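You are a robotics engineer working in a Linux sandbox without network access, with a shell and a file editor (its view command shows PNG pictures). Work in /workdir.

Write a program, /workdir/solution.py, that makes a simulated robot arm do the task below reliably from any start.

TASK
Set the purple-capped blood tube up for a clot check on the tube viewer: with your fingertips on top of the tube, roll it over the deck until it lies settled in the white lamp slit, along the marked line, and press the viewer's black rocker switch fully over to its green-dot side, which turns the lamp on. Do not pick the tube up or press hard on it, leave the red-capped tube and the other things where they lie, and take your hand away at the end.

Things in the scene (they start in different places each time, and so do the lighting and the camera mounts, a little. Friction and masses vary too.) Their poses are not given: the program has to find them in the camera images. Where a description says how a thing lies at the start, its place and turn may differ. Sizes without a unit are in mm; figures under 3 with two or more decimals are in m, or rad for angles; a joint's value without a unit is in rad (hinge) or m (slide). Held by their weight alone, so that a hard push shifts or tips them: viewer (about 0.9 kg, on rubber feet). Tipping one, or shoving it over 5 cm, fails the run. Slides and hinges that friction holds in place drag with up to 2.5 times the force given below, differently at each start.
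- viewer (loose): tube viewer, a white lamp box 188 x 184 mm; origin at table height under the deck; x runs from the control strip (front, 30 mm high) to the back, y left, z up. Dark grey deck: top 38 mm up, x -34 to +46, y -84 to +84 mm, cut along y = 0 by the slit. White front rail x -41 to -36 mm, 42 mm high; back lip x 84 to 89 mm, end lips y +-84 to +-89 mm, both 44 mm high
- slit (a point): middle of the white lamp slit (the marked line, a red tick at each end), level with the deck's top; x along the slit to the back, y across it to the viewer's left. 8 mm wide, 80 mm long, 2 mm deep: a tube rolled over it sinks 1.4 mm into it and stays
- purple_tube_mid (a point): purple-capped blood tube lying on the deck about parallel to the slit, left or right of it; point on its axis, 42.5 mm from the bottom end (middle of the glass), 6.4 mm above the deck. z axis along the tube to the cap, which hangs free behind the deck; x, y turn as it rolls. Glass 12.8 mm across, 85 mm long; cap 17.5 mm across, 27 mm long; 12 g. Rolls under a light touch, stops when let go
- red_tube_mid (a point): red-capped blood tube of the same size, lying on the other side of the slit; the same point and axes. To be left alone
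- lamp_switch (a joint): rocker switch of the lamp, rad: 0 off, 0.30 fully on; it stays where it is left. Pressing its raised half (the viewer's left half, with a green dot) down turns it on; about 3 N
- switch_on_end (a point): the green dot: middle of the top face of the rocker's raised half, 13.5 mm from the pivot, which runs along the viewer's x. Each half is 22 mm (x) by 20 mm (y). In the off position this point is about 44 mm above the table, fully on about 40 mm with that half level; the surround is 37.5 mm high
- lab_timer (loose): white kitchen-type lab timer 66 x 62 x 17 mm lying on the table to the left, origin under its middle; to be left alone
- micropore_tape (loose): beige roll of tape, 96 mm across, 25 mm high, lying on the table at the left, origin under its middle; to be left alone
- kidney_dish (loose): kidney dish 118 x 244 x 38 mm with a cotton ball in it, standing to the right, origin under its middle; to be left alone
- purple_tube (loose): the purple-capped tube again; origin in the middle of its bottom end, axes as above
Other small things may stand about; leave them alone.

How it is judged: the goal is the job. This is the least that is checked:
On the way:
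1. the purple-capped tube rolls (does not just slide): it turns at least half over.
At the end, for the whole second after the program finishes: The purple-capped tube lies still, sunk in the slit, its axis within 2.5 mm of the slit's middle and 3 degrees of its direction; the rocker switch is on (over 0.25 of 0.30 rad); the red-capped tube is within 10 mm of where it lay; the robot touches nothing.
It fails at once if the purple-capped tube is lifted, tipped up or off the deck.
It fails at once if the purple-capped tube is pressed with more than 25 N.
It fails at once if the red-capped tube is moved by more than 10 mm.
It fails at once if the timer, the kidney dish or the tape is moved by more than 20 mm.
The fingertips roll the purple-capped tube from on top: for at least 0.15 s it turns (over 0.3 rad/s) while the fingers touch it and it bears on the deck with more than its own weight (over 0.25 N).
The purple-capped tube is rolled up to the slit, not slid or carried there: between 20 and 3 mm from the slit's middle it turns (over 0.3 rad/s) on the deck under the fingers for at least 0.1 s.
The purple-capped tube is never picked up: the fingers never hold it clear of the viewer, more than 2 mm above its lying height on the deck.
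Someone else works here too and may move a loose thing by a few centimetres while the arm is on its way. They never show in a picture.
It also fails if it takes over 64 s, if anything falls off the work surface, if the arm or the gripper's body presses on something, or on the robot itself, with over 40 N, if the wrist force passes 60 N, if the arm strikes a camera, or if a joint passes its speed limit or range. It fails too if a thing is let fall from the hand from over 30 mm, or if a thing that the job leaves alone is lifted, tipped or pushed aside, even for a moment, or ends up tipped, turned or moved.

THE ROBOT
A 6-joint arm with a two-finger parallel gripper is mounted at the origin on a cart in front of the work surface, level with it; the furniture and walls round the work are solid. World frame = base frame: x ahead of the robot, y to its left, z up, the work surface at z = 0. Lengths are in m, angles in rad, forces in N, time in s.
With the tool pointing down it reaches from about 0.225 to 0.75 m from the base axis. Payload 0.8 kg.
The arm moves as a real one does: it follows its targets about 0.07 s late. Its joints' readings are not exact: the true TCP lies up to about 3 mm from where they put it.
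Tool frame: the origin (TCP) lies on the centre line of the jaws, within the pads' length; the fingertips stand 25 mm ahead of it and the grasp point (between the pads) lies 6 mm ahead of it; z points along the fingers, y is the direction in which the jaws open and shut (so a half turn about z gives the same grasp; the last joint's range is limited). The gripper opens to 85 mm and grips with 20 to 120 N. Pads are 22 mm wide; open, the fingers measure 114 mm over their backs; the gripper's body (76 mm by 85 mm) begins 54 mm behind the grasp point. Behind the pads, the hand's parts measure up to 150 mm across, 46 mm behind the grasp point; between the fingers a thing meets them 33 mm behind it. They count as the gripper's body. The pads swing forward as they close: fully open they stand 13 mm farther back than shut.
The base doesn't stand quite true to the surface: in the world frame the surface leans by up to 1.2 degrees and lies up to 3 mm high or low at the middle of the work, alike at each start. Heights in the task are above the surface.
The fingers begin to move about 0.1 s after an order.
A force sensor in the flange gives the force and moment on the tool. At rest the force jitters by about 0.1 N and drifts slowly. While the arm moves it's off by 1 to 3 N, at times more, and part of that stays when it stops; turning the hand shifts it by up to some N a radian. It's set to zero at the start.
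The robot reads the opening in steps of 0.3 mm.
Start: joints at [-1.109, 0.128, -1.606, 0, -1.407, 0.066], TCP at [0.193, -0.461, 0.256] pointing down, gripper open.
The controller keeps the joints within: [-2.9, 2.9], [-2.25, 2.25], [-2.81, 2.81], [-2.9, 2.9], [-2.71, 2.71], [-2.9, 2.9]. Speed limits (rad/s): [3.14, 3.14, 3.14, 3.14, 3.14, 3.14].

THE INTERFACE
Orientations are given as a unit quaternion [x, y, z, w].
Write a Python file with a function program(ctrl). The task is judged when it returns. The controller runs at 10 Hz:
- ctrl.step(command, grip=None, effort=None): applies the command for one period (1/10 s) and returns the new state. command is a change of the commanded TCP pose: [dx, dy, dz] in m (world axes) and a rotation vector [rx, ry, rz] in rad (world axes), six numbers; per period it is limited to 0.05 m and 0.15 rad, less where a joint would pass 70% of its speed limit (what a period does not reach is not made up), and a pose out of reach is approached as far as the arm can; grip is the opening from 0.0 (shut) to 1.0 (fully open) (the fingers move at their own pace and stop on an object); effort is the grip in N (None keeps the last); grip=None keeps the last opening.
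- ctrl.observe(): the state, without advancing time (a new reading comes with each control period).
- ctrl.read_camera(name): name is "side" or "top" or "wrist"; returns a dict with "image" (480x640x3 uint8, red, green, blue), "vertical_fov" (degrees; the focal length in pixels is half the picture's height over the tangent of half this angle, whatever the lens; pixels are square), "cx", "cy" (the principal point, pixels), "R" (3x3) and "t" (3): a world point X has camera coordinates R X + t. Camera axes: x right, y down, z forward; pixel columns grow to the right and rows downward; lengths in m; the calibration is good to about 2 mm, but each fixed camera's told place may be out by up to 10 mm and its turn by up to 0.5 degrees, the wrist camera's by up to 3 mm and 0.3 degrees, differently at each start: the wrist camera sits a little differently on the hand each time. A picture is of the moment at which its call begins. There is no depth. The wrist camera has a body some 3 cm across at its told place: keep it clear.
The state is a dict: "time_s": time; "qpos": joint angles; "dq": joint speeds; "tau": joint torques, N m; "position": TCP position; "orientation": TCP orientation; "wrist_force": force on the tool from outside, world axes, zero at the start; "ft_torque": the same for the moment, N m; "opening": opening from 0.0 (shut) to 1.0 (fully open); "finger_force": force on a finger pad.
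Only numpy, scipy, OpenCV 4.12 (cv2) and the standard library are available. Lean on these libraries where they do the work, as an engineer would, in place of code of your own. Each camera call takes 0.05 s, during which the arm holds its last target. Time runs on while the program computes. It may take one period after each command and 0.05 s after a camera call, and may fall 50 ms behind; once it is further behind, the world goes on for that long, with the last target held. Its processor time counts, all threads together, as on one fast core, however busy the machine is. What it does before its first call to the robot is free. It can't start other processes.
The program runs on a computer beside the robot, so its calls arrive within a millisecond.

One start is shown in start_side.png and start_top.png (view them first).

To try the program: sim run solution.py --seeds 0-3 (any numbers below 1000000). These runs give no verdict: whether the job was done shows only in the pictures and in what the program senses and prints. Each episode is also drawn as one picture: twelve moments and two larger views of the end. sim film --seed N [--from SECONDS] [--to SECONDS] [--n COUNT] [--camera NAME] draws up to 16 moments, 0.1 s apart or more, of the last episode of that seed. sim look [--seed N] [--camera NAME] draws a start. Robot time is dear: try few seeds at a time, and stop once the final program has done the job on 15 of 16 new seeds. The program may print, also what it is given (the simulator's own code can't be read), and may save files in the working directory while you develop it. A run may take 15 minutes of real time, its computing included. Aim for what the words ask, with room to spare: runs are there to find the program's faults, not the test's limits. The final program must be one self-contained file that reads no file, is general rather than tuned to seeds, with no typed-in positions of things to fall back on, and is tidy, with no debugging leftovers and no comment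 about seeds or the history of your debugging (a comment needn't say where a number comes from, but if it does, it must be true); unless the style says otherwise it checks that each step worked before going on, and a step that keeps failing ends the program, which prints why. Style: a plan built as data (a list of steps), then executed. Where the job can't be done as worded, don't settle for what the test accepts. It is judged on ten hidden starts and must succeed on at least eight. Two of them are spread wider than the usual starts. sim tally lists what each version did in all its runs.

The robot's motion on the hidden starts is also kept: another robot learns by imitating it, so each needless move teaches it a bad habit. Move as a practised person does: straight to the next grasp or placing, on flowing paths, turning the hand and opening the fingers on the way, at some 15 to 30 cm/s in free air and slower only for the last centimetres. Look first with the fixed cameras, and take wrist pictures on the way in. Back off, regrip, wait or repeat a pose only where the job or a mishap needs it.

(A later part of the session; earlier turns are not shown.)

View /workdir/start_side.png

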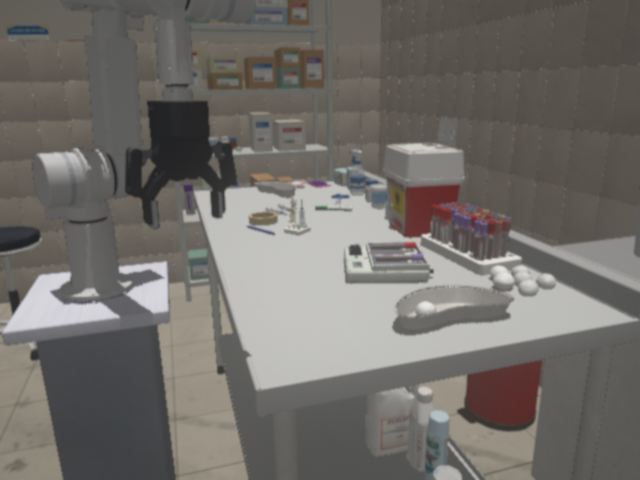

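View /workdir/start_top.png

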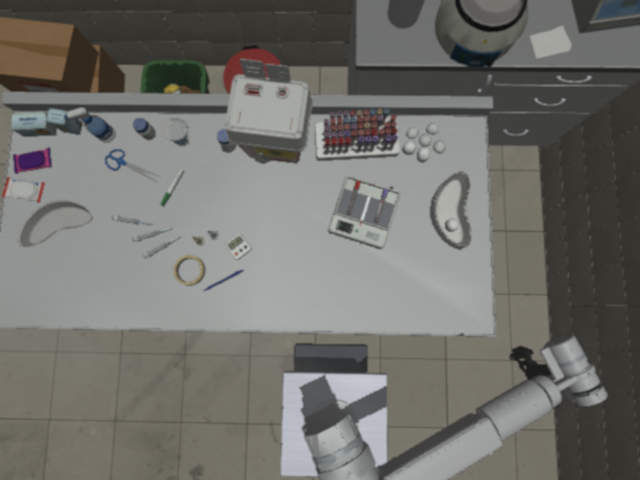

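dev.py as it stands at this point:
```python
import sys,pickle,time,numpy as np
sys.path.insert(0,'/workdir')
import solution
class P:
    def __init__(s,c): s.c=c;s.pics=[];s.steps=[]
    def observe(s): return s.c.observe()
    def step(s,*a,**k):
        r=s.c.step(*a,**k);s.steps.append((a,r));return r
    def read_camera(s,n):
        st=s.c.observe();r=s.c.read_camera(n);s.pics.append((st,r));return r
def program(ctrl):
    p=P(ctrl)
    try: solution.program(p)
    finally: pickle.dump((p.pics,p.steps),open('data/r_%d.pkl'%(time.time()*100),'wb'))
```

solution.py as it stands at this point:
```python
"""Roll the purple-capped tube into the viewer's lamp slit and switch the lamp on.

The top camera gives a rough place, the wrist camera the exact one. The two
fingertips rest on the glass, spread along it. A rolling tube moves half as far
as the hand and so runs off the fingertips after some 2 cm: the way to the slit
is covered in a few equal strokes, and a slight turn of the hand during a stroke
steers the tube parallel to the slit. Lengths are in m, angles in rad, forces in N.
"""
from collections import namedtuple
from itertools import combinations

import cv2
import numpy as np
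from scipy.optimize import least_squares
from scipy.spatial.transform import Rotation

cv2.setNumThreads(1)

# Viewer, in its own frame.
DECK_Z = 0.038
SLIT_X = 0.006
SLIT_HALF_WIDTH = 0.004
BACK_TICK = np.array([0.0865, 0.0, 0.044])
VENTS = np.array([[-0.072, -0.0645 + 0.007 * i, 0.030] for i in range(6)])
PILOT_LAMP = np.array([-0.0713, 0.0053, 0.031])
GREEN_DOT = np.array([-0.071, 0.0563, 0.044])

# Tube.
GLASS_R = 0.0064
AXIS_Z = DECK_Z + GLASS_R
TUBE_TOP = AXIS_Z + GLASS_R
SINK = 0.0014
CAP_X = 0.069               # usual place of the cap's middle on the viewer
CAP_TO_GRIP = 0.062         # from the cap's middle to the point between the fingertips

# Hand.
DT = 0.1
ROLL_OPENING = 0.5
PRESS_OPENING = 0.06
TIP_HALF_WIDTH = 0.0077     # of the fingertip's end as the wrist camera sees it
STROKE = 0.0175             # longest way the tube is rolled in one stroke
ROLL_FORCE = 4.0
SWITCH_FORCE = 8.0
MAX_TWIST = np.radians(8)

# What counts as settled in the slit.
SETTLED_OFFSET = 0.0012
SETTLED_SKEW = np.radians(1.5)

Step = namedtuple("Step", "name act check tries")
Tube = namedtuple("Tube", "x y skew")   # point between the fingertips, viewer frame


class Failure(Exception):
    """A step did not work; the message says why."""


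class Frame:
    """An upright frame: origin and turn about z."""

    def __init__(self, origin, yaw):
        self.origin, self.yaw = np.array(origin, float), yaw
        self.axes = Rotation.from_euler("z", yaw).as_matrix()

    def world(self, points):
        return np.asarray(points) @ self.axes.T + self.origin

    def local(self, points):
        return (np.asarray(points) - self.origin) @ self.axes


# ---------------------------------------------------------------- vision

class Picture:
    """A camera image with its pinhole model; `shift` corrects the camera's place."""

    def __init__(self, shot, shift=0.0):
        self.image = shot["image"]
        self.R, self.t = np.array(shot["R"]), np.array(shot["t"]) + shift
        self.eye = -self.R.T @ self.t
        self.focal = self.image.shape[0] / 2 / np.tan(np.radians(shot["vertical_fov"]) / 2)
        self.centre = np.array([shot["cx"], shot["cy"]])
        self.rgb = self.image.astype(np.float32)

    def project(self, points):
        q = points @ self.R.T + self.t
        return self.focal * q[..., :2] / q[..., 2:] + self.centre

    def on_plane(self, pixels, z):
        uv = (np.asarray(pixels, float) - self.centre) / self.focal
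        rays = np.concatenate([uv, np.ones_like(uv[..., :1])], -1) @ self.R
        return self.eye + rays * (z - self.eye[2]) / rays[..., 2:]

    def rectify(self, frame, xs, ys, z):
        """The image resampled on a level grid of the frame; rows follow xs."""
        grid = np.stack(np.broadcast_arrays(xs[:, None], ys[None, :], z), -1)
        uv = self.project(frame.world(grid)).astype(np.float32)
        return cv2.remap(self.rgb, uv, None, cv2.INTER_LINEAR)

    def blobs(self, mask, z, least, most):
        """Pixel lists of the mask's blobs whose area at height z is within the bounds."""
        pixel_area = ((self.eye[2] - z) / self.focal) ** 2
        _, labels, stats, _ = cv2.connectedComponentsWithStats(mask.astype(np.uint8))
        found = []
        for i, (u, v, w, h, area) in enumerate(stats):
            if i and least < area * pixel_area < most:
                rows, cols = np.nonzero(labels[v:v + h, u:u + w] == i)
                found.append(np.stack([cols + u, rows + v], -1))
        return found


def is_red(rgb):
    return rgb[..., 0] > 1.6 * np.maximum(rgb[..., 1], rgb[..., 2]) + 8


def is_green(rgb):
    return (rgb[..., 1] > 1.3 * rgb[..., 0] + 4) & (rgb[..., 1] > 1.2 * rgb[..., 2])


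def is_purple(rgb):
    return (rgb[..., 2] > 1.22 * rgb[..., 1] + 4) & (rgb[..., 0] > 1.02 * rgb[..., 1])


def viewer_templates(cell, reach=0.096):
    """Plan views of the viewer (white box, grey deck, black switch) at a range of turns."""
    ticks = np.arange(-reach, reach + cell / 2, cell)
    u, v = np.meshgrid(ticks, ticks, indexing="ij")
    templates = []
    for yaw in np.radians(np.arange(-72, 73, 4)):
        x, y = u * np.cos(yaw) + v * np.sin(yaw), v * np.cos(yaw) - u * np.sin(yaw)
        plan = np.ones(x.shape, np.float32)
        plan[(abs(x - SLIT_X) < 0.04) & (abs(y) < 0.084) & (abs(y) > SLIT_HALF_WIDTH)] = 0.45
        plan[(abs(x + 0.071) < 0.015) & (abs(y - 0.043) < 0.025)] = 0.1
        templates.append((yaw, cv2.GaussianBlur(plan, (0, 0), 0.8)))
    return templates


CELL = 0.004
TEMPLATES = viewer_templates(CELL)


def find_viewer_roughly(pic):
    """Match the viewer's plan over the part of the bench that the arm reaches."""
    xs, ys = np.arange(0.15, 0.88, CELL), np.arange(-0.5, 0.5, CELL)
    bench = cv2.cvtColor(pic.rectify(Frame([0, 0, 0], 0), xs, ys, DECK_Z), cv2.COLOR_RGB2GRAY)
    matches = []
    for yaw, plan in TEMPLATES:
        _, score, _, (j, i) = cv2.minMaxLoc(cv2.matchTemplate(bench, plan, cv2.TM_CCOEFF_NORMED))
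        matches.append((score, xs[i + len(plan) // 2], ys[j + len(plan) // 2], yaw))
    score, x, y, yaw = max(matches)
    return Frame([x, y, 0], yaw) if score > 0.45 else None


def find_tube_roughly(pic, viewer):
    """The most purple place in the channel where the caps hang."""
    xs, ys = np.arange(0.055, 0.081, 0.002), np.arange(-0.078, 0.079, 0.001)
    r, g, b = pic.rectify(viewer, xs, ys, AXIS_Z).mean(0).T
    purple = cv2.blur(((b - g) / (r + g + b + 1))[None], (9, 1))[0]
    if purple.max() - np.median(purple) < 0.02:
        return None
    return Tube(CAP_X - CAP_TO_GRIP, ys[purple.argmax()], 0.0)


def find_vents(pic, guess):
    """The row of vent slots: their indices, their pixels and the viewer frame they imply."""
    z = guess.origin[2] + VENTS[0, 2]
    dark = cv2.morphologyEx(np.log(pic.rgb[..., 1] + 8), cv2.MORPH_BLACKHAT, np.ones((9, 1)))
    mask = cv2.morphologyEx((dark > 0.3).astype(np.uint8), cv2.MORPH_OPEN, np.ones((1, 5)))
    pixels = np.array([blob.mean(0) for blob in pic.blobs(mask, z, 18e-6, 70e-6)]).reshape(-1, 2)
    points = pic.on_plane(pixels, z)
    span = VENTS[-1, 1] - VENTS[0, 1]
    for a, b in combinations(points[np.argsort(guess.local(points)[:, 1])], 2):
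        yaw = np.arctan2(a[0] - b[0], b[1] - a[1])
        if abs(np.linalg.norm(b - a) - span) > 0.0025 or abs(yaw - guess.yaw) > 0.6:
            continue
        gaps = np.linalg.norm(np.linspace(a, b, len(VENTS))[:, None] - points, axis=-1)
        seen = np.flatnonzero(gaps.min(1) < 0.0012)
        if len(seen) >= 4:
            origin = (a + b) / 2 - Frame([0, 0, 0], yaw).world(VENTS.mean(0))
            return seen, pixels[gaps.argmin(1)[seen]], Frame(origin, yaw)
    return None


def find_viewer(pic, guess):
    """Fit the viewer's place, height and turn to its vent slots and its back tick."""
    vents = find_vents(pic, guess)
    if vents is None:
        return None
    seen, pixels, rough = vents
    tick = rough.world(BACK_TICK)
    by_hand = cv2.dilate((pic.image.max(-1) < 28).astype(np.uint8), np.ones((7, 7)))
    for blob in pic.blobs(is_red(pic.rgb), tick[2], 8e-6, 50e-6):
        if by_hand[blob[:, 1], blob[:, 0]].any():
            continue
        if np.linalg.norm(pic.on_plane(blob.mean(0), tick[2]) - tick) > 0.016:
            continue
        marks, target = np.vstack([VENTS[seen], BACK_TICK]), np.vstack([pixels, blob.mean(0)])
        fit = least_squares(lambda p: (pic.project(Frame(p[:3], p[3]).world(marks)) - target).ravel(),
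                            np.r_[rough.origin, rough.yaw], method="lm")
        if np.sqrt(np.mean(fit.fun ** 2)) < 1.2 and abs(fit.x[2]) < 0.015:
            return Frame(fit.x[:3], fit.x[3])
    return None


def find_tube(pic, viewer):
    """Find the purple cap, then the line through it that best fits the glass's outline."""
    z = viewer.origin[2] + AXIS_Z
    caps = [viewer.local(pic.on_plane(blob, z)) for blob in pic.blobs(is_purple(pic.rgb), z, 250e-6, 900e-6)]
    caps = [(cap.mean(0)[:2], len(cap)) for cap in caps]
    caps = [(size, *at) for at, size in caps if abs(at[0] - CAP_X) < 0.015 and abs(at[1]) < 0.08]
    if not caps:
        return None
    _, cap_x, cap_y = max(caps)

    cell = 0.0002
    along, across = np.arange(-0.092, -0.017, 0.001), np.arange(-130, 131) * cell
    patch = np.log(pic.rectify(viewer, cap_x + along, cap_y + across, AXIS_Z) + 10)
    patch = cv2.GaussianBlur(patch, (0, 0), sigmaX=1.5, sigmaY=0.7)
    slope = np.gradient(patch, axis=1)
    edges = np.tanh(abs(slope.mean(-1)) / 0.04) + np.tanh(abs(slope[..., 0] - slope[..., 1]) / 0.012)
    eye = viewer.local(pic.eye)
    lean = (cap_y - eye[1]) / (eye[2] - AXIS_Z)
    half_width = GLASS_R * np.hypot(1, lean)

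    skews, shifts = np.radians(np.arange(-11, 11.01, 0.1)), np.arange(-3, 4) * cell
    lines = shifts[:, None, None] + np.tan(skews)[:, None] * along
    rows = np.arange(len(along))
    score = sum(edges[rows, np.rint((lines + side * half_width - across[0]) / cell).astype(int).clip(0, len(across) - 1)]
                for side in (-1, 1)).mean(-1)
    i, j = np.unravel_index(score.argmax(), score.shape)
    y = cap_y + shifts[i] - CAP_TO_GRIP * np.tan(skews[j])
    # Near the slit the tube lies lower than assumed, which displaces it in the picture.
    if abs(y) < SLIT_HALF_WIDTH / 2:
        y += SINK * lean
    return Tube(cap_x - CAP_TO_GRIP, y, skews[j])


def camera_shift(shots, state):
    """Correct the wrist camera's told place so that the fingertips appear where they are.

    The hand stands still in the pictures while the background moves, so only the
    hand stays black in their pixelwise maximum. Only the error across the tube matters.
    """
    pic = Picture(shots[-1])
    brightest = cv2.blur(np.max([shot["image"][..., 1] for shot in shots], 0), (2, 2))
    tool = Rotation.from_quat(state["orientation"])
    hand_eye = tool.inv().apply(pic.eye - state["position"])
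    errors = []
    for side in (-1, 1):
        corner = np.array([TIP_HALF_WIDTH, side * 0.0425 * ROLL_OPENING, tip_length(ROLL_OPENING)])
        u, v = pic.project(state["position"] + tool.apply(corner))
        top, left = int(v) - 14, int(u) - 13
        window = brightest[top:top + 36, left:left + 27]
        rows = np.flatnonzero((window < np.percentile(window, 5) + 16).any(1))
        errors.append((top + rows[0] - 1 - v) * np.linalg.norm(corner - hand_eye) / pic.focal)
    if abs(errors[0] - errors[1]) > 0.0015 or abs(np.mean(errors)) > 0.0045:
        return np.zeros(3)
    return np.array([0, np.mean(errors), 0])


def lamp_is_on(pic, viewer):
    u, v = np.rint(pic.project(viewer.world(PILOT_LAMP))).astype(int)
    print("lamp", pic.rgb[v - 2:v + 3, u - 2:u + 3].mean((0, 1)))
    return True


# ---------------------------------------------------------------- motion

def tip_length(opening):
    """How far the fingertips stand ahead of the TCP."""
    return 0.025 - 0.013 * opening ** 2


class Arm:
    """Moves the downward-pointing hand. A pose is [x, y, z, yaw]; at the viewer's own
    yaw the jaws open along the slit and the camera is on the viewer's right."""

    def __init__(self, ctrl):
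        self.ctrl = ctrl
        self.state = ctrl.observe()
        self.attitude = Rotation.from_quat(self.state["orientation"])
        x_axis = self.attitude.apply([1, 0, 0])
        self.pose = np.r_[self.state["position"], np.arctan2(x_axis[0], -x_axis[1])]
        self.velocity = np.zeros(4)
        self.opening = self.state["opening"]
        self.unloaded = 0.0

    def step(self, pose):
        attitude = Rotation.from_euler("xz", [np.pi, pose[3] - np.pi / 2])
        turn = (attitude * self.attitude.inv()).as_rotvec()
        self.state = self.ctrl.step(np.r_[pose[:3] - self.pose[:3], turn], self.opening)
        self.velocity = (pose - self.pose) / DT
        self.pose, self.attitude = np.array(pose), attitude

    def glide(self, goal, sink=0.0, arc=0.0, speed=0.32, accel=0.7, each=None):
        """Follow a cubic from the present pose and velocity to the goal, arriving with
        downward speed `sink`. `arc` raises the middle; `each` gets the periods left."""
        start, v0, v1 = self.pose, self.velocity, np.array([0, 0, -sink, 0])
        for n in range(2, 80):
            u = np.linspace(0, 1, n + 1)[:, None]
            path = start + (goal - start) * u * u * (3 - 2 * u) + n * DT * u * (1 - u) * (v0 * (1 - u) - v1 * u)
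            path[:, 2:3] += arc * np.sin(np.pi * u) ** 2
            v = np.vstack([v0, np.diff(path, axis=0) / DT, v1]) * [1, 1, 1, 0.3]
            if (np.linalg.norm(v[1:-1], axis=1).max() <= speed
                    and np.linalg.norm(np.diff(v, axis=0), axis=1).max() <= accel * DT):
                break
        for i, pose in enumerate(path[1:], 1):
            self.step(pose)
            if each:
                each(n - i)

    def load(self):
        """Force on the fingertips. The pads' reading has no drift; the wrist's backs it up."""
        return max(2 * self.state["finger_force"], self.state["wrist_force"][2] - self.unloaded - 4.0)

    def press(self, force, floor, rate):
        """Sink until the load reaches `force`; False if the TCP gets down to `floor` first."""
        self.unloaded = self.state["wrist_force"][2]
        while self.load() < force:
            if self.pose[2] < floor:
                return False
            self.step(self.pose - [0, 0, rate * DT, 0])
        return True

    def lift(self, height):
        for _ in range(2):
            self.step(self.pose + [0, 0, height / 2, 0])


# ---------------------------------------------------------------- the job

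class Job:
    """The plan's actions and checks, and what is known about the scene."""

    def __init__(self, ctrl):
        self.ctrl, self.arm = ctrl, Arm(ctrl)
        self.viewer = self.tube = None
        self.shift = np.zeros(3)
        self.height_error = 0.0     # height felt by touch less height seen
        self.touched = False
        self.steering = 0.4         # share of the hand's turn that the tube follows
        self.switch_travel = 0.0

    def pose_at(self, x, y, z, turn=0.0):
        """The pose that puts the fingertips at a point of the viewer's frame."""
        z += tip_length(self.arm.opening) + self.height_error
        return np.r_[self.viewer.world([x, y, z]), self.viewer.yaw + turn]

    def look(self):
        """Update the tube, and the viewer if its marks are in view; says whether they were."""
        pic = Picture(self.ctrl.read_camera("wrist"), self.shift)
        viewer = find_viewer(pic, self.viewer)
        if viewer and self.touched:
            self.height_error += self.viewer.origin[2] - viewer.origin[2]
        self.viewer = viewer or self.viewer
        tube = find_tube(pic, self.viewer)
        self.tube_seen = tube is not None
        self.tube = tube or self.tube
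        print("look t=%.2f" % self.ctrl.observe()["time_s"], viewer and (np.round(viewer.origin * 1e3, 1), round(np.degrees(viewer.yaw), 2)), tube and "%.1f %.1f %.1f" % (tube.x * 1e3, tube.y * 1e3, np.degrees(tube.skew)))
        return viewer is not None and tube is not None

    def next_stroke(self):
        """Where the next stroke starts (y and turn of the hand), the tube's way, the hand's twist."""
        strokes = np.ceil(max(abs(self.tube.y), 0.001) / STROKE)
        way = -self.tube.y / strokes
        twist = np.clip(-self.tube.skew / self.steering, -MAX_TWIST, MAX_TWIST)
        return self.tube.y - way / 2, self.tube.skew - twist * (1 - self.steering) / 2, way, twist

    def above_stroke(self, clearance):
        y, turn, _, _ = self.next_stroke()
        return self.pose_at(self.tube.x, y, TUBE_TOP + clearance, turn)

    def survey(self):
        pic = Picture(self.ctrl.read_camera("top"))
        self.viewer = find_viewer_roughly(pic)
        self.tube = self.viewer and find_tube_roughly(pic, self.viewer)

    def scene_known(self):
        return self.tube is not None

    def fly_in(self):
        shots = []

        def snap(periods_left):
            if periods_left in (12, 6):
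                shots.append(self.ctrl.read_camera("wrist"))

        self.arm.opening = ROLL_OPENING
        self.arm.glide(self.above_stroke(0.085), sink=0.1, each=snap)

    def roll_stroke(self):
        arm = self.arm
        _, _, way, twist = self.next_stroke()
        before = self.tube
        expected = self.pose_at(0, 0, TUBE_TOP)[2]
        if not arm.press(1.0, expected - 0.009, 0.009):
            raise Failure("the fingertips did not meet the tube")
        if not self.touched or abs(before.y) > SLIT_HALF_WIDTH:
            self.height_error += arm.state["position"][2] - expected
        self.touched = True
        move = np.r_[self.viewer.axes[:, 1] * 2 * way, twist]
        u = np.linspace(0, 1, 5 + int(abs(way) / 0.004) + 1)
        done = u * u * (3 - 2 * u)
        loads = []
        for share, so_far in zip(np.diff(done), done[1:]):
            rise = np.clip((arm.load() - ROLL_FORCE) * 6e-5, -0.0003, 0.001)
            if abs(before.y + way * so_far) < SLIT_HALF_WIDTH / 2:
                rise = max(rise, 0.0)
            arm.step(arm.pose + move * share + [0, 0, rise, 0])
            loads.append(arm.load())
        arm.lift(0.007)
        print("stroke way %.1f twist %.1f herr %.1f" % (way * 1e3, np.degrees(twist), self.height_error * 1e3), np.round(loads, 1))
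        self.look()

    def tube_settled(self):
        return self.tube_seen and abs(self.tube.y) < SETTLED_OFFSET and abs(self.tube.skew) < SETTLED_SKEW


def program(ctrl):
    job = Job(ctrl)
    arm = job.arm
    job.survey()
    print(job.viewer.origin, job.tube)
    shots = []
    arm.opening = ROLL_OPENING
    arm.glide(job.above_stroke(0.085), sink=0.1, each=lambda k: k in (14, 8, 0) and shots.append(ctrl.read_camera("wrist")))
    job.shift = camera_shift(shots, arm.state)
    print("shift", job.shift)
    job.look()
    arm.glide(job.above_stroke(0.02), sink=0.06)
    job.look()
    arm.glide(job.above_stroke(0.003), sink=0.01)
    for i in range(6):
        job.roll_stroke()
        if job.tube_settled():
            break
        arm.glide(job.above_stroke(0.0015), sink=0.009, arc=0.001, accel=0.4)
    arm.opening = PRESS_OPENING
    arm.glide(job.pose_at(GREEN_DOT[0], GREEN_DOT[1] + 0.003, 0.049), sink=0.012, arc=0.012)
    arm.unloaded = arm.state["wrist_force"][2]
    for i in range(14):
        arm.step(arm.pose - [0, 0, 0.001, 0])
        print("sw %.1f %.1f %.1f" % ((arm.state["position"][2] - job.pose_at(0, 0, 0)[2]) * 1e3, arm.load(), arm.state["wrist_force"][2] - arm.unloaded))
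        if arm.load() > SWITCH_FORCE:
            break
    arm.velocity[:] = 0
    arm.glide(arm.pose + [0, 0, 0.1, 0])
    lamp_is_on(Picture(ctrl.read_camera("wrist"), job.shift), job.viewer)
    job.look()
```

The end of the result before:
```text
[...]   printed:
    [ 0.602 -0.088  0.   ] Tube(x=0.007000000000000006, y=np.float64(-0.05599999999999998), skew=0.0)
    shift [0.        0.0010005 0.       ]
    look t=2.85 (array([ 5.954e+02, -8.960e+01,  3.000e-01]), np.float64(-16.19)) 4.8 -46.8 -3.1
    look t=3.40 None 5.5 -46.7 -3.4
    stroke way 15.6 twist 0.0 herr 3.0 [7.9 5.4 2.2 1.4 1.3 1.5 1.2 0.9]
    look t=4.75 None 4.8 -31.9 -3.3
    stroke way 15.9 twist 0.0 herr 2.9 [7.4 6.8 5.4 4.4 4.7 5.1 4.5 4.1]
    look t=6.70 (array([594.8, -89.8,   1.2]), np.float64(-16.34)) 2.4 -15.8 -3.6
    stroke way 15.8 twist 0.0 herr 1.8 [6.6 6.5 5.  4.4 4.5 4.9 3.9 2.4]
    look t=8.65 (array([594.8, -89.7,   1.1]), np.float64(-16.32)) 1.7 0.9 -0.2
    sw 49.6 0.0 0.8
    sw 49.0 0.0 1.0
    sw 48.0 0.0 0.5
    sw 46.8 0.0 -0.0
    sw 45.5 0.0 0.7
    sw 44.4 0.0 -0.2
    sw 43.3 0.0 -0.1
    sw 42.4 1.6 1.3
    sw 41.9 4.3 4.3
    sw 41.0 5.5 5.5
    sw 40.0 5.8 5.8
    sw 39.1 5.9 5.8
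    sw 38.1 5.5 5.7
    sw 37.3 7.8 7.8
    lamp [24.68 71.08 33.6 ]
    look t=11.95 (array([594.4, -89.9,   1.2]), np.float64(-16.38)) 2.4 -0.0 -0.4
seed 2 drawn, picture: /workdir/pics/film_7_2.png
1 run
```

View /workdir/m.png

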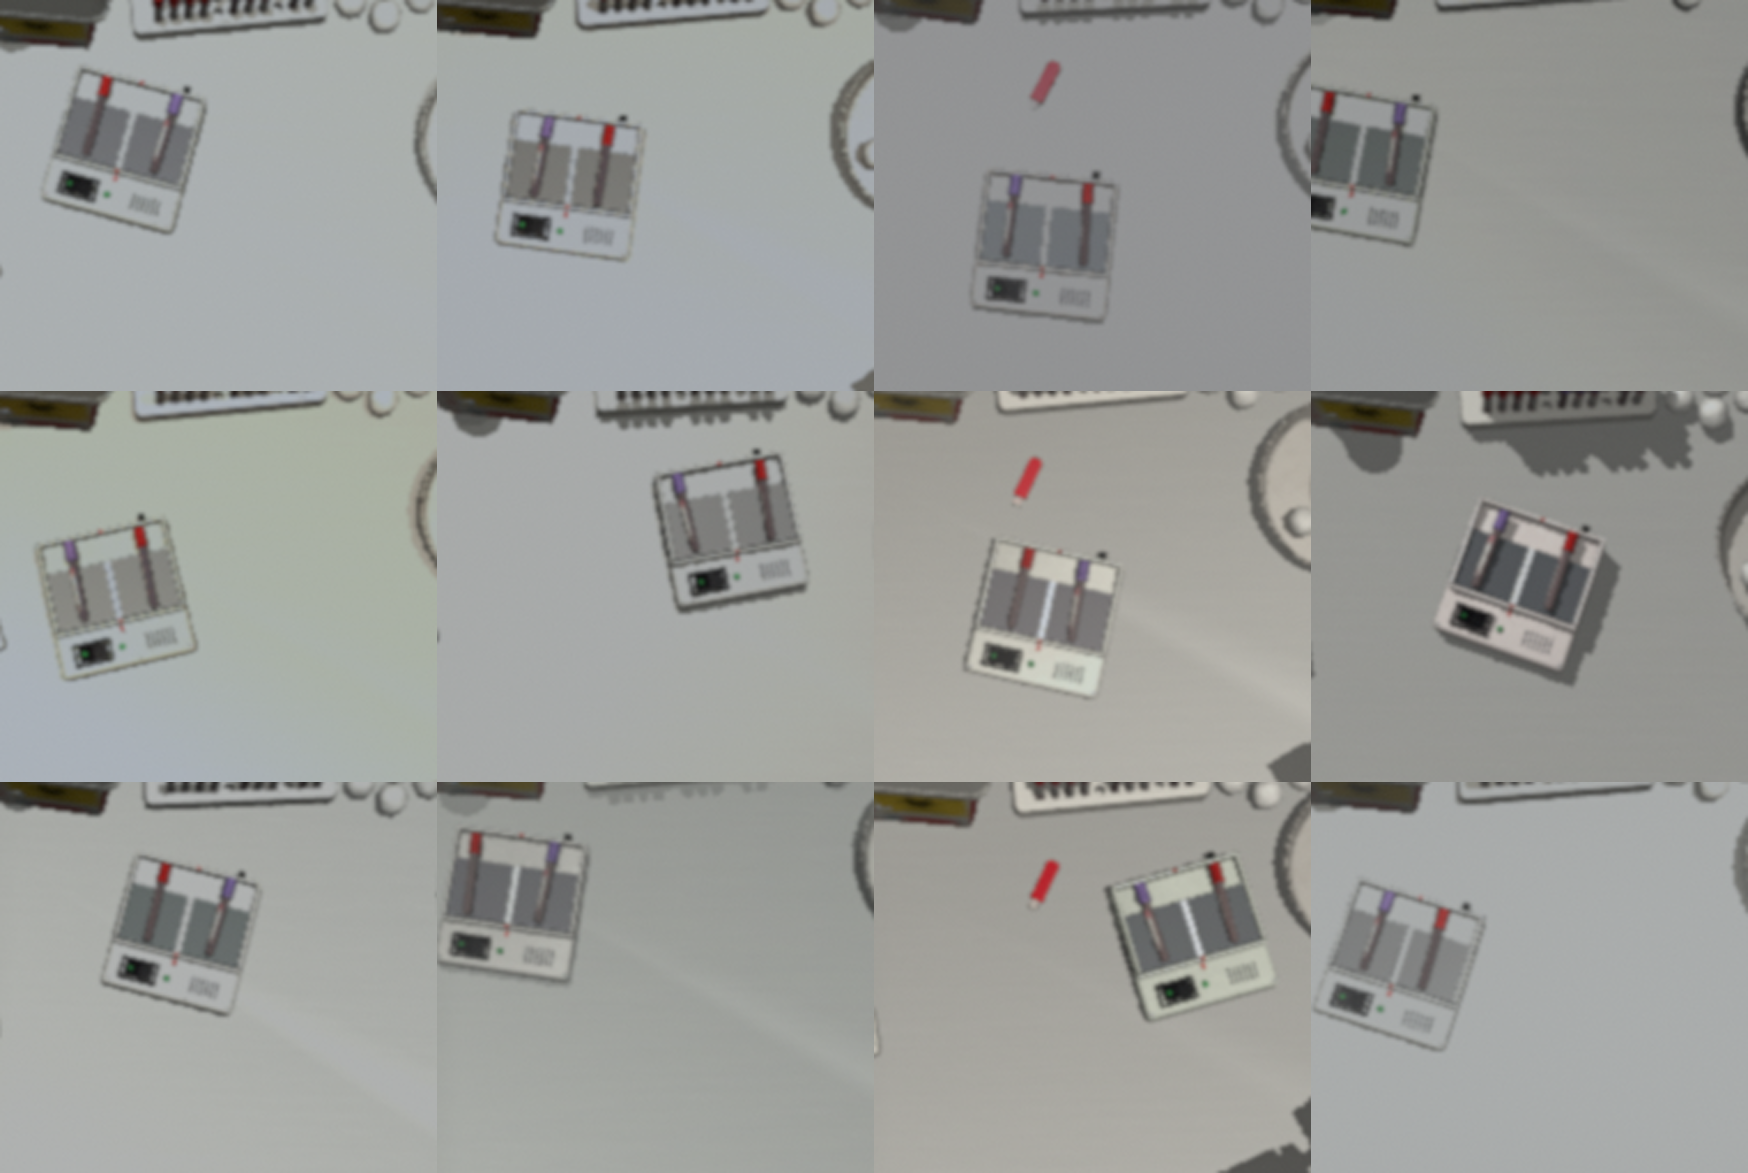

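```bash
cd /workdir; python3 - <<'E'
s=open('solution.py').read()
head=s[:s.index("def find_vents")]
tube=s[s.index("def find_tube(pic"):s.index("def camera_shift")]
head=head.replace('''ROLL_FORCE = 4.0
SWITCH_FORCE = 8.0
MAX_TWIST = np.radians(8)
''','''MAX_STROKES = 6
TOUCH_FORCE = 1.0
ROLL_FORCE = 4.5
SWITCH_FORCE_LIMIT = 20.0
STEERING = 0.25             # share of the hand's twist that the rolling tube follows
MAX_TWIST = np.radians(7)
DOWN = np.array([0.0, 0.0, -1.0, 0.0])
''').replace("SETTLED_OFFSET = 0.0012","SETTLED_OFFSET = 0.0016").replace('''GREEN_DOT = np.array([-0.071, 0.0563, 0.044])
''','''GREEN_DOT = np.array([-0.071, 0.0563, 0.044])
ROCKER_TRAVEL = 0.0045      # least way down of the raised half's outer edge from off to on
''')
vis='''def find_vents(pic, guess):
    """The row of vent slots: their viewer points, their pixels and the frame they imply."""
    z = guess.origin[2] + VENTS[0, 2]
    dark = cv2.morphologyEx(np.log(pic.rgb[..., 1] + 8), cv2.MORPH_BLACKHAT, np.ones((7, 1)))
    mask = cv2.morphologyEx((dark > 0.25).astype(np.uint8), cv2.MORPH_OPEN, np.ones((1, 5)))
    pixels = np.array([blob.mean(0) for blob in pic.blobs(mask, z, 18e-6, 70e-6)]).reshape(-1, 2)
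    points = pic.on_plane(pixels, z)
    near = points[np.linalg.norm(guess.local(points) - VENTS.mean(0), axis=1) < 0.11]
    span = VENTS[-1, 1] - VENTS[0, 1]
    for a, b in combinations(near[np.argsort(guess.local(near)[:, 1])], 2):
        yaw = np.arctan2(a[0] - b[0], b[1] - a[1])
        if abs(np.linalg.norm(b - a) - span) > 0.0025 or abs(yaw - guess.yaw) > 0.6:
            continue
        gaps = np.linalg.norm(np.linspace(a, b, len(VENTS))[:, None] - points, axis=-1)
        seen = gaps.min(1) < 0.0012
        if seen.sum() >= 4:
            origin = (a + b) / 2 - Frame([0, 0, 0], yaw).world(VENTS.mean(0))
            return list(zip(VENTS[seen], pixels[gaps.argmin(1)[seen]])), Frame(origin, yaw)
    return [], guess


def find_spot(pic, viewer, mark, has_colour):
    """A small coloured mark near its expected place and clear of the black hand."""
    expected = viewer.world(mark)
    by_hand = cv2.dilate((pic.image.max(-1) < 28).astype(np.uint8), np.ones((7, 7)))
    for blob in pic.blobs(has_colour(pic.rgb), expected[2], 8e-6, 90e-6):
        miss = np.linalg.norm(pic.on_plane(blob.mean(0), expected[2]) - expected)
        if miss < 0.018 and not by_hand[blob[:, 1], blob[:, 0]].any():
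            return [(mark, blob.mean(0))]
    return []


def find_viewer(pic, guess):
    """The viewer's frame, and whether it is a full fit to marks at its front and back.

    Without a full fit the guess stands, unless the vents show that the viewer has moved.
    """
    vents, rough = find_vents(pic, guess)
    front = vents + find_spot(pic, rough, PILOT_LAMP, is_green)
    back = find_spot(pic, rough, BACK_TICK, is_red)
    if front and back:
        marks, pixels = map(np.array, zip(*front, *back))
        fit = least_squares(lambda p: (pic.project(Frame(p[:3], p[3]).world(marks)) - pixels).ravel(),
                            np.r_[rough.origin, rough.yaw], method="lm")
        if np.sqrt(np.mean(fit.fun ** 2)) < 1.2 and abs(fit.x[2]) < 0.012:
            return Frame(fit.x[:3], fit.x[3]), True
    moved = np.linalg.norm(rough.world(VENTS[0]) - guess.world(VENTS[0])) > 0.008
    return (rough if moved else guess), False


'''
rest='''def camera_shift(shots, state):
    """Correction of the wrist camera's told place that makes the fingertips appear where they are.

    The hand stands still in the pictures while the background moves, so only the hand
    stays black in their pixelwise maximum. Only the error across the tube is corrected.
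    `state` is the robot's state at the last picture.
    """
    pic = Picture(shots[-1])
    brightest = np.max([shot["image"][..., 1] for shot in shots], 0)
    tool = Rotation.from_quat(state["orientation"])
    errors = []
    for side in (-1, 1):
        corner = state["position"] + tool.apply(
            [TIP_HALF_WIDTH, side * 0.0425 * ROLL_OPENING, tip_length(ROLL_OPENING)])
        u, v = pic.project(corner)
        top, left = int(v) - 14, int(u) - 13
        window = brightest[top:top + 36, left:left + 27]
        first_black = top + np.flatnonzero((window < np.percentile(window, 5) + 16).any(1))[0]
        errors.append((first_black - EDGE_BLUR - v) * np.linalg.norm(corner - pic.eye) / pic.focal)
    if abs(errors[0] - errors[1]) > 0.0015 or abs(np.mean(errors)) > 0.0045:
        return np.zeros(3)
    return np.array([0, np.mean(errors), 0])


# ---------------------------------------------------------------- motion

def tip_length(opening):
    """How far the fingertips stand ahead of the TCP."""
    return 0.025 - 0.013 * opening ** 2


def ease(u):
    return u * u * (3 - 2 * u)


class Arm:
    """Moves the downward-pointing hand. A pose is [x, y, z, yaw]; at the viewer's own
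    yaw the jaws open along the slit and the camera is on the viewer's right."""

    def __init__(self, ctrl):
        self.ctrl = ctrl
        self.state = ctrl.observe()
        self.attitude = Rotation.from_quat(self.state["orientation"])
        x_axis = self.attitude.apply([1, 0, 0])
        self.pose = np.r_[self.state["position"], np.arctan2(x_axis[0], -x_axis[1])]
        self.velocity = np.zeros(4)
        self.opening = self.state["opening"]
        self.unloaded = 0.0

    @property
    def height(self):
        return self.state["position"][2]

    @property
    def load(self):
        """Force on the fingertips. The pads' reading does not drift; the wrist's backs it up."""
        return max(2 * self.state["finger_force"], self.state["wrist_force"][2] - self.unloaded - 4.0)

    def step(self, pose):
        attitude = Rotation.from_euler("xz", [np.pi, pose[3] - np.pi / 2])
        turn = (attitude * self.attitude.inv()).as_rotvec()
        self.state = self.ctrl.step(np.r_[pose[:3] - self.pose[:3], turn], self.opening)
        self.velocity = (pose - self.pose) / DT
        self.pose, self.attitude = np.array(pose), attitude

    def path_to(self, goal, onward=0 * DOWN, arc=0.0, speed=0.32, accel=0.7):
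        """The quickest cubic from the present pose and velocity that reaches the goal with
        velocity `onward` within the limits, one pose a period; `arc` raises its middle."""
        for n in range(2, 80):
            u = np.linspace(0, 1, n + 1)[:, None]
            path = (self.pose + (goal - self.pose) * ease(u) - DOWN * arc * np.sin(np.pi * u) ** 2
                    + n * DT * u * (1 - u) * (self.velocity * (1 - u) - onward * u))
            v = np.vstack([self.velocity, np.diff(path, axis=0) / DT, onward]) * [1, 1, 1, 0.3]
            if (np.linalg.norm(v[1:-1], axis=1).max() <= speed
                    and np.linalg.norm(np.diff(v, axis=0), axis=1).max() <= accel * DT):
                break
        return path[1:]

    def glide(self, goal, **shape):
        """Move to the goal; a descent ends early if the fingertips meet something."""
        for pose in self.path_to(goal, **shape):
            if pose[2] < self.pose[2] and 2 * self.state["finger_force"] > TOUCH_FORCE:
                return
            self.step(pose)

    def press(self, force, floor):
        """Sink slowly until the load reaches `force`; False if the TCP gets to `floor` first."""
        while self.load < force:
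            if self.height < floor:
                return False
            self.step(self.pose + DOWN * TOUCH_SPEED * DT)
        return True

    def touch(self, floor):
        self.unloaded = self.state["wrist_force"][2]
        return self.press(TOUCH_FORCE, floor)

    def lift(self, height):
        for _ in range(2):
            self.step(self.pose - DOWN * height / 2)


# ---------------------------------------------------------------- the job

class Job:
    """What is known about the scene, with the plan's actions and checks.

    An action gets the number of its attempt. Actions and checks raise Failure.
    """

    def __init__(self, ctrl):
        self.ctrl, self.arm = ctrl, Arm(ctrl)
        self.viewer = self.tube = None
        self.located = False        # the wrist camera has had a full fit of the viewer
        self.tube_seen = False      # in the latest picture
        self.tube_jump = 0.0        # between the two latest sightings
        self.shift = np.zeros(3)
        self.touched = False
        self.height_error = 0.0     # height felt by touch less height seen
        self.rocker_top = -np.inf

    def pose_at(self, x, y, z, turn=0.0):
        """The pose that puts the fingertips at a point of the viewer's frame."""
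        z += tip_length(self.arm.opening) + self.height_error
        return np.r_[self.viewer.world([x, y, z]), self.viewer.yaw + turn]

    def tube_place(self):
        return self.viewer.world([self.tube.x, self.tube.y, AXIS_Z])

    def interpret(self, shot):
        """Update the viewer and the tube from a wrist picture."""
        pic, was = Picture(shot, self.shift), self.tube_place()
        viewer, full_fit = find_viewer(pic, self.viewer)
        if self.touched:
            self.height_error += self.viewer.origin[2] - viewer.origin[2]
        self.viewer, self.located = viewer, self.located or full_fit
        tube = find_tube(pic, viewer)
        self.tube, self.tube_seen = tube or self.tube, tube is not None
        self.tube_jump = np.linalg.norm(self.tube_place() - was)

    def look(self):
        self.interpret(self.ctrl.read_camera("wrist"))

    def look_from_above(self, attempt):
        """Regain the view: higher and nearer the viewer's middle at each attempt."""
        self.arm.glide(self.pose_at(SLIT_X, self.tube.y / (1 + attempt), TUBE_TOP + LOOK_HEIGHT + 0.04 * attempt))
        self.look()

    def tube_settled(self):
        return abs(self.tube.y) < SETTLED_OFFSET and abs(self.tube.skew) < SETTLED_SKEW

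    def next_stroke(self):
        """The tube's way in the next stroke, and the hand's twist during it."""
        y, skew = self.tube.y, self.tube.skew
        if abs(y) < SETTLED_OFFSET:
            way = -2 * SLIT_HALF_WIDTH      # lodged askew: out of the slit, to come in again
        else:
            way = -y / np.ceil(abs(y) / STROKE)
        excess = skew - np.clip(skew, -SETTLED_SKEW, SETTLED_SKEW)  # the slit's edges take out the rest
        return way, np.clip(-excess / STEERING, -MAX_TWIST, MAX_TWIST)

    def above_stroke(self, clearance):
        """Over the next stroke's start, the tube under the fingertips' leading edge."""
        way, twist = self.next_stroke()
        turn = self.tube.skew - twist * (1 - STEERING) / 2
        return self.pose_at(self.tube.x, self.tube.y - way / 2, TUBE_TOP + clearance, turn)

    def stroke(self):
        """Set the fingertips on the tube, roll it under a light load, lift off and look."""
        arm, start_y = self.arm, self.tube.y
        way, twist = self.next_stroke()
        clearance, arc = (0.0015, 0.001) if self.touched else (0.005, 0.0)
        arm.glide(self.above_stroke(clearance), onward=DOWN * TOUCH_SPEED, arc=arc, accel=0.4)
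        expected = self.pose_at(0, 0, TUBE_TOP)[2]
        if not arm.touch(expected - 0.008):
            raise Failure("the fingertips did not meet the tube")
        if abs(start_y) > SLIT_HALF_WIDTH:
            self.height_error += arm.height - expected
        self.touched = True

        move = np.r_[self.viewer.axes[:, 1] * 2 * way, twist]
        done = ease(np.linspace(0, 1, 6 + int(abs(way) / 0.004)))
        for share, so_far in zip(np.diff(done), done[1:]):
            sink = np.clip((ROLL_FORCE - arm.load) * 1e-4, -0.001, 0.0005)
            if arm.load > ROLL_FORCE:
                sink /= 2           # easing off too fast would lose the tube
            elif abs(start_y + way * so_far) < SLIT_HALF_WIDTH / 2:
                sink = 0.0          # let the tube drop away into the slit
            arm.step(arm.pose + move * share + DOWN * sink)
        arm.lift(0.007)

        self.look()
        self.check_tube_seen()
        if abs(way) > SLIT_HALF_WIDTH and (self.tube.y - start_y) / way < 0.3:
            raise Failure("the tube did not roll with the fingertips")

    # Actions.

    def survey(self, attempt):
        pic = Picture(self.ctrl.read_camera("top"))
        self.viewer = find_viewer_roughly(pic)
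        self.tube = self.viewer and find_tube_roughly(pic, self.viewer)

    def fly_in(self, attempt):
        if attempt:
            self.look_from_above(attempt)
            return
        self.arm.opening = ROLL_OPENING
        low = self.above_stroke(HOVER_HEIGHT)
        # From farther left than this the vents would be out of the picture.
        high = self.pose_at(self.tube.x, min(self.viewer.local(low[:3])[1], 0.025), TUBE_TOP + LOOK_HEIGHT)
        path = self.arm.path_to(high, onward=0.1 * (low - high) / np.linalg.norm(low - high))
        shots = []
        for i, pose in enumerate(path, 1):
            self.arm.step(pose)
            if len(path) - i in (12, 5, 0):
                shots.append(self.ctrl.read_camera("wrist"))
        self.shift = camera_shift(shots, self.arm.state)
        for shot in shots[-2:]:
            self.interpret(shot)

    def close_in(self, attempt):
        if attempt:
            self.look_from_above(attempt - 1)
        self.arm.glide(self.above_stroke(HOVER_HEIGHT), onward=DOWN * 0.05)
        self.look()

    def roll(self, attempt):
        if attempt:
            self.close_in(attempt)
            self.check_aim()
        for _ in range(MAX_STROKES):
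            if self.tube_settled():
                break
            self.stroke()

    def press_switch(self, attempt):
        """Press the rocker through its drag until the force rises at its stop."""
        arm = self.arm
        if attempt:
            self.look_from_above(0)
        arm.opening = PRESS_OPENING
        # A little outside the dot, so that the fingertips stay clear of the rising half.
        above = self.pose_at(GREEN_DOT[0], GREEN_DOT[1] + 0.003, GREEN_DOT[2] + 0.005)
        arm.glide(above, onward=DOWN * TOUCH_SPEED, arc=0.012)
        if not arm.touch(above[2] - 0.012):
            raise Failure("the fingertips did not meet the rocker")
        self.rocker_top = max(self.rocker_top, arm.height)
        if arm.press(SWITCH_FORCE_LIMIT, self.rocker_top - ROCKER_TRAVEL / 2):
            raise Failure("the rocker does not give way")
        if not arm.press(min(arm.load + 5.0, SWITCH_FORCE_LIMIT), self.rocker_top - 2 * ROCKER_TRAVEL):
            raise Failure("the rocker's stop was not felt")

    def withdraw(self, attempt):
        self.arm.velocity = np.zeros(4)
        self.arm.glide(self.arm.pose - DOWN * (0.03 if attempt else 0.1))
        self.look()

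    # Checks.

    def check_survey(self):
        if self.viewer is None:
            raise Failure("the top camera does not show the viewer")
        if self.tube is None:
            raise Failure("the top camera shows no purple cap on the viewer")

    def check_tube_seen(self):
        if not self.tube_seen:
            raise Failure("the wrist camera does not show the purple cap")

    def check_view(self):
        if not self.located:
            raise Failure("the wrist camera does not show the viewer's marks")
        self.check_tube_seen()

    def check_aim(self):
        self.check_tube_seen()
        if self.tube_jump > 0.008:
            raise Failure("the tube has moved since the last look")

    def check_in_slit(self):
        self.check_tube_seen()
        if not self.tube_settled():
            raise Failure(f"the tube lies {self.tube.y * 1000:.1f} mm and "
                          f"{np.degrees(self.tube.skew):.1f} degrees off the slit")

    def check_switch(self):
        travel = self.rocker_top - self.arm.height
        if travel < ROCKER_TRAVEL:
            raise Failure(f"the rocker went down only {travel * 1000:.1f} mm")

    def check_end(self):
        if 2 * self.arm.state["finger_force"] > TOUCH_FORCE:
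            raise Failure("the fingers still touch something")
        self.check_in_slit()


PLAN = [
    Step("find the viewer and the purple tube", Job.survey, Job.check_survey, tries=3),
    Step("fly in over the tube", Job.fly_in, Job.check_view, tries=4),
    Step("close in on the tube", Job.close_in, Job.check_aim, tries=3),
    Step("roll the tube into the slit", Job.roll, Job.check_in_slit, tries=2),
    Step("press the lamp switch", Job.press_switch, Job.check_switch, tries=2),
    Step("take the hand away", Job.withdraw, Job.check_end, tries=2),
]


def perform(job, step):
    """Try a step until its check passes; says whether it did."""
    for attempt in range(step.tries):
        try:
            step.act(job, attempt)
            step.check(job)
            return True
        except Failure as problem:
            print(f"{step.name}, try {attempt + 1} of {step.tries}: {problem}")
    return False


def program(ctrl):
    job = Job(ctrl)
    for step in PLAN:
        if not perform(job, step):
            print(f"Stopped: could not {step.name}.")
            if job.arm.height < LOOK_HEIGHT + TUBE_TOP:
                job.arm.glide(job.arm.pose - DOWN * 0.08)
            return
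    print(f"Done: the switch is over and the tube lies {job.tube.y * 1000:.1f} mm and "
          f"{np.degrees(job.tube.skew):.1f} degrees from the slit's middle line.")
'''
head=head.replace('''TIP_HALF_WIDTH = 0.0077     # of the fingertip's end as the wrist camera sees it
''','''TIP_HALF_WIDTH = 0.0077     # of the fingertip's end as the wrist camera sees it
EDGE_BLUR = 1.8             # pixels from the fingertip's outline to full black
LOOK_HEIGHT = 0.085         # fingertips over the tube for a view of the whole viewer
HOVER_HEIGHT = 0.02         # and for the last look before touching
TOUCH_SPEED = 0.01
''')
open('solution.py','w').write(head+vis+tube+rest)
E
cat > dev.py <<'E'
import sys,pickle,time,numpy as np
sys.path.insert(0,'/workdir')
import solution as S
class P:
    def __init__(s,c): s.c=c;s.pics=[];s.steps=[];s.loads=[]
    def observe(s): return s.c.observe()
    def step(s,*a,**k):
        r=s.c.step(*a,**k);s.steps.append((a,r))
        if r['finger_force']>0: s.loads.append(round(2*float(r['finger_force']),1))
        elif s.loads: print('  loads',s.loads);s.loads=[]
        return r
    def read_camera(s,n):
        st=s.c.observe();r=s.c.read_camera(n);s.pics.append((st,r));return r
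fv=S.find_viewer
last=[0]
def fv2(p,g):
    r=fv(p,g);last[0]=r[1];return r
S.find_viewer=fv2
it=S.Job.interpret
def it2(j,shot):
    it(j,shot);t=j.tube
    print('t=%.2f'%j.ctrl.observe()['time_s'],int(last[0]),np.round(j.viewer.origin*1e3,1),'%.1f'%np.degrees(j.viewer.yaw),'tube',int(j.tube_seen),'%.1f %.1f %.1f'%(t.x*1e3,t.y*1e3,np.degrees(t.skew)),'herr %.1f shift %.1f'%(j.height_error*1e3,j.shift[1]*1e3))
S.Job.interpret=it2
pf=S.perform
def pf2(j,st):
    r=pf(j,st)
    if st is S.PLAN[0] and r: print('top',np.round(j.viewer.origin*1e3),round(np.degrees(j.viewer.yaw)),round(j.tube.y*1e3))
    if st is S.PLAN[4]: print('rocker top %.1f travel %.1f'%((j.rocker_top-j.pose_at(0,0,0)[2])*1e3,(j.rocker_top-j.arm.height)*1e3))
    return r
S.perform=pf2
def program(ctrl):
    p=P(ctrl)
    try: S.program(p)
    finally: pickle.dump((p.pics,p.steps),open('data/r_%d.pkl'%(time.time()*100),'wb'))
E
sim run dev.py --seeds 8-11
```

```text
seed 8: ran (14.35 s)
  peaks (forces smoothed over 0.04 s; joint_speed as a share of its limit): {'wrist_N': 15.46, 'joint_speed': 0.25}
  printed:
    top [578. 100.   0.] 12 42
    t=3.50 1 [580.8 107.4  -1.9] 11.5 tube 1 8.2 46.0 -0.9 herr 0.0 shift -0.6
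    t=3.50 1 [579.7 106.9  -1.8] 11.6 tube 1 8.1 46.2 -1.3 herr 0.0 shift -0.6
    t=4.15 1 [579.2 106.5  -1.5] 11.6 tube 1 8.5 46.2 -1.4 herr 0.0 shift -0.6
      loads [2.3, 4.9, 8.0, 9.6, 9.1, 8.4, 7.8, 7.3, 6.9]
    t=6.20 1 [579.5 106.4  -1.1] 11.5 tube 1 9.2 30.0 -1.2 herr -1.0 shift -0.6
      loads [3.4, 5.4, 8.6, 10.6, 9.5, 8.5, 8.0, 7.5, 7.1]
    t=8.05 1 [579.6 106.4  -1.1] 11.5 tube 1 9.5 15.3 -1.2 herr -0.8 shift -0.6
      loads [2.6, 4.7, 8.1, 14.1, 11.7, 10.6, 6.1]
    t=9.90 0 [579.6 106.4  -1.1] 11.5 tube 1 9.2 1.0 -0.4 herr -0.7 shift -0.6
    rocker top 44.0 travel 5.3
      loads [0.8, 5.4, 6.7, 7.3, 6.8, 6.4, 6.7, 13.2, 7.9]
    t=13.05 0 [579.6 106.4  -1.1] 11.5 tube 1 10.3 -0.5 0.1 herr -0.7 shift -0.6
    Done: the switch is over and the tube lies -0.5 mm and 0.1 degrees from the slit's middle line.
seed 9: ran (17.05 s)
  peaks (forces smoothed over 0.04 s; joint_speed as a share of its limit): {'wrist_N': 12.05, 'joint_speed': 0.21}
  printed:
    top [ 674. -116.    0.] 8 65
    t=3.10 1 [ 666.7 -114.5    2.5] 11.3 tube 1 8.4 56.1 3.1 herr 0.0 shift -1.4
    t=3.10 1 [ 665.6 -114.6    2.8] 11.3 tube 0 8.4 56.1 3.1 herr 0.0 shift -1.4
    fly in over the tube, try 1 of 4: the wrist camera does not show the purple cap
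    t=3.95 1 [ 665.8 -115.1    3.2] 11.3 tube 1 7.3 56.4 2.8 herr 0.0 shift -1.4
    t=4.90 1 [ 665.  -115.1    3.2] 11.3 tube 1 7.8 56.9 2.6 herr 0.0 shift -1.4
      loads [4.4, 7.0, 7.0, 6.1, 5.6, 5.6, 5.7, 5.7, 5.7, 0.9]
    t=7.05 1 [ 665.  -114.9    3.7] 11.3 tube 1 8.0 42.6 -1.0 herr -1.8 shift -1.4
      loads [4.1, 6.8, 7.1, 6.7, 6.5, 6.4, 6.3, 6.2, 6.0, 0.6]
    t=8.90 1 [ 665.1 -114.9    3.6] 11.2 tube 1 8.1 29.7 -1.1 herr -1.5 shift -1.4
      loads [0.0, 5.9, 9.2, 9.6, 8.3, 8.1, 7.7, 7.6, 7.2, 6.9, 1.0]
    t=10.85 1 [ 665.1 -114.8    3.5] 11.2 tube 1 8.3 14.8 -1.7 herr -1.4 shift -1.4
      loads [2.3, 7.0, 8.3, 7.4, 7.1, 6.8, 5.1, 2.5, 3.9]
    t=12.70 1 [ 665.4 -114.9    3.6] 11.1 tube 1 7.5 0.2 0.1 herr -1.2 shift -1.4
    rocker top 43.5 travel 4.9
      loads [2.7, 3.5, 4.1, 4.0, 3.6, 9.3, 5.8]
    t=15.75 1 [ 666.  -115.2    5. ] 11.3 tube 1 8.0 -0.2 -0.3 herr -2.5 shift -1.4
    Done: the switch is over and the tube lies -0.2 mm and -0.3 degrees from the slit's middle line.
seed 10: ran (13.75 s)
  peaks (forces smoothed over 0.04 s; joint_speed as a share of its limit): {'wrist_N': 18.32, 'joint_speed': 0.32}
  printed:
    top [538.  16.   0.] -16 -34
    t=3.00 1 [544.6  15.5  -2.3] -13.7 tube 1 6.4 -38.1 2.0 herr 0.0 shift -0.4
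    t=3.00 1 [543.8  15.4  -1.9] -13.7 tube 1 6.0 -38.6 2.1 herr 0.0 shift -0.4
    t=3.55 0 [543.8  15.4  -1.9] -13.7 tube 1 5.6 -38.4 2.4 herr 0.0 shift -0.4
      loads [0.6, 7.8, 10.0, 8.1, 7.0, 6.3, 5.3, 4.7, 4.5, 4.5, 0.9]
    t=5.30 1 [543.1  15.1  -1.5] -13.8 tube 1 5.2 -25.2 -1.6 herr 2.8 shift -0.4
      loads [2.1, 6.8, 6.8, 6.4, 5.5, 4.8, 4.5, 4.3, 3.8, 1.1]
    t=7.15 1 [543.1  15.1  -1.6] -13.8 tube 1 4.1 -14.3 -0.6 herr 3.0 shift -0.4
      loads [7.0, 9.4, 8.0, 7.5, 6.1, 5.2, 4.1, 1.6, 0.1]
    t=9.10 1 [543.   15.2  -1.6] -13.8 tube 1 2.7 0.6 -0.2 herr 2.6 shift -0.4
    rocker top 42.4 travel 5.3
      loads [2.8, 4.8, 5.8, 6.2, 6.2, 6.1, 8.3, 15.9, 10.5]
    t=12.45 1 [543.2  15.3  -1.2] -13.9 tube 1 3.6 0.9 -0.4 herr 2.2 shift -0.4
    Done: the switch is over and the tube lies 0.9 mm and -0.4 degrees from the slit's middle line.
seed 11: ran (15.7 s)
  peaks (forces smoothed over 0.04 s; joint_speed as a share of its limit): {'wrist_N': 12.56, 'joint_speed': 0.3}
  printed:
    top [598. -12.   0.] -20 51
    t=3.30 1 [613.3  -6.6  -2.1] -18.9 tube 1 5.9 54.2 -2.3 herr 0.0 shift 0.3
    t=3.30 1 [612.1  -7.6  -2. ] -18.8 tube 1 5.3 53.8 -2.8 herr 0.0 shift 0.3
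    t=3.95 1 [611.7  -7.9  -2.2] -18.9 tube 1 5.6 53.8 -2.6 herr 0.0 shift 0.3
      loads [0.0, 4.0, 6.6, 8.7, 9.6, 8.7, 8.1, 7.4, 6.9, 6.5, 0.6]
    t=5.80 1 [611.4  -8.5  -0.8] -18.8 tube 1 6.9 38.6 0.5 herr 0.6 shift 0.3
      loads [0.5, 2.5, 4.6, 9.2, 8.9, 8.1, 7.5, 7.0, 6.5, 6.1, 0.3]
    t=7.55 1 [611.5  -8.5  -0.8] -18.8 tube 1 7.8 26.0 -0.0 herr 1.1 shift 0.3
      loads [0.9, 4.6, 8.2, 9.9, 9.7, 8.9, 8.1, 7.5, 6.9, 6.5, 0.6]
    t=9.40 1 [611.6  -8.5  -0.7] -18.8 tube 1 8.1 13.6 -0.0 herr 1.1 shift 0.3
      loads [0.6, 3.7, 7.3, 10.2, 11.0, 9.9, 9.0, 6.4, 1.9, 3.3]
    t=11.25 1 [ 6.119e+02 -8.700e+00 -6.000e-01] -18.8 tube 1 7.1 0.5 -0.4 herr 0.9 shift 0.3
    rocker top 43.6 travel 5.3
      loads [2.7, 3.7, 4.6, 4.3, 3.9, 4.6, 10.9, 6.8]
    t=14.40 1 [611.3  -8.3   0.7] -18.9 tube 1 7.5 -0.3 -0.0 herr -0.4 shift 0.3
    Done: the switch is over and the tube lies -0.3 mm and -0.0 degrees from the slit's middle line.
seed 8 drawn, picture: /workdir/pics/film_11_8.png
seed 9 drawn, picture: /workdir/pics/film_11_9.png
seed 10 drawn, picture: /workdir/pics/film_11_10.png
seed 11 drawn, picture: /workdir/pics/film_11_11.png
4 run
```

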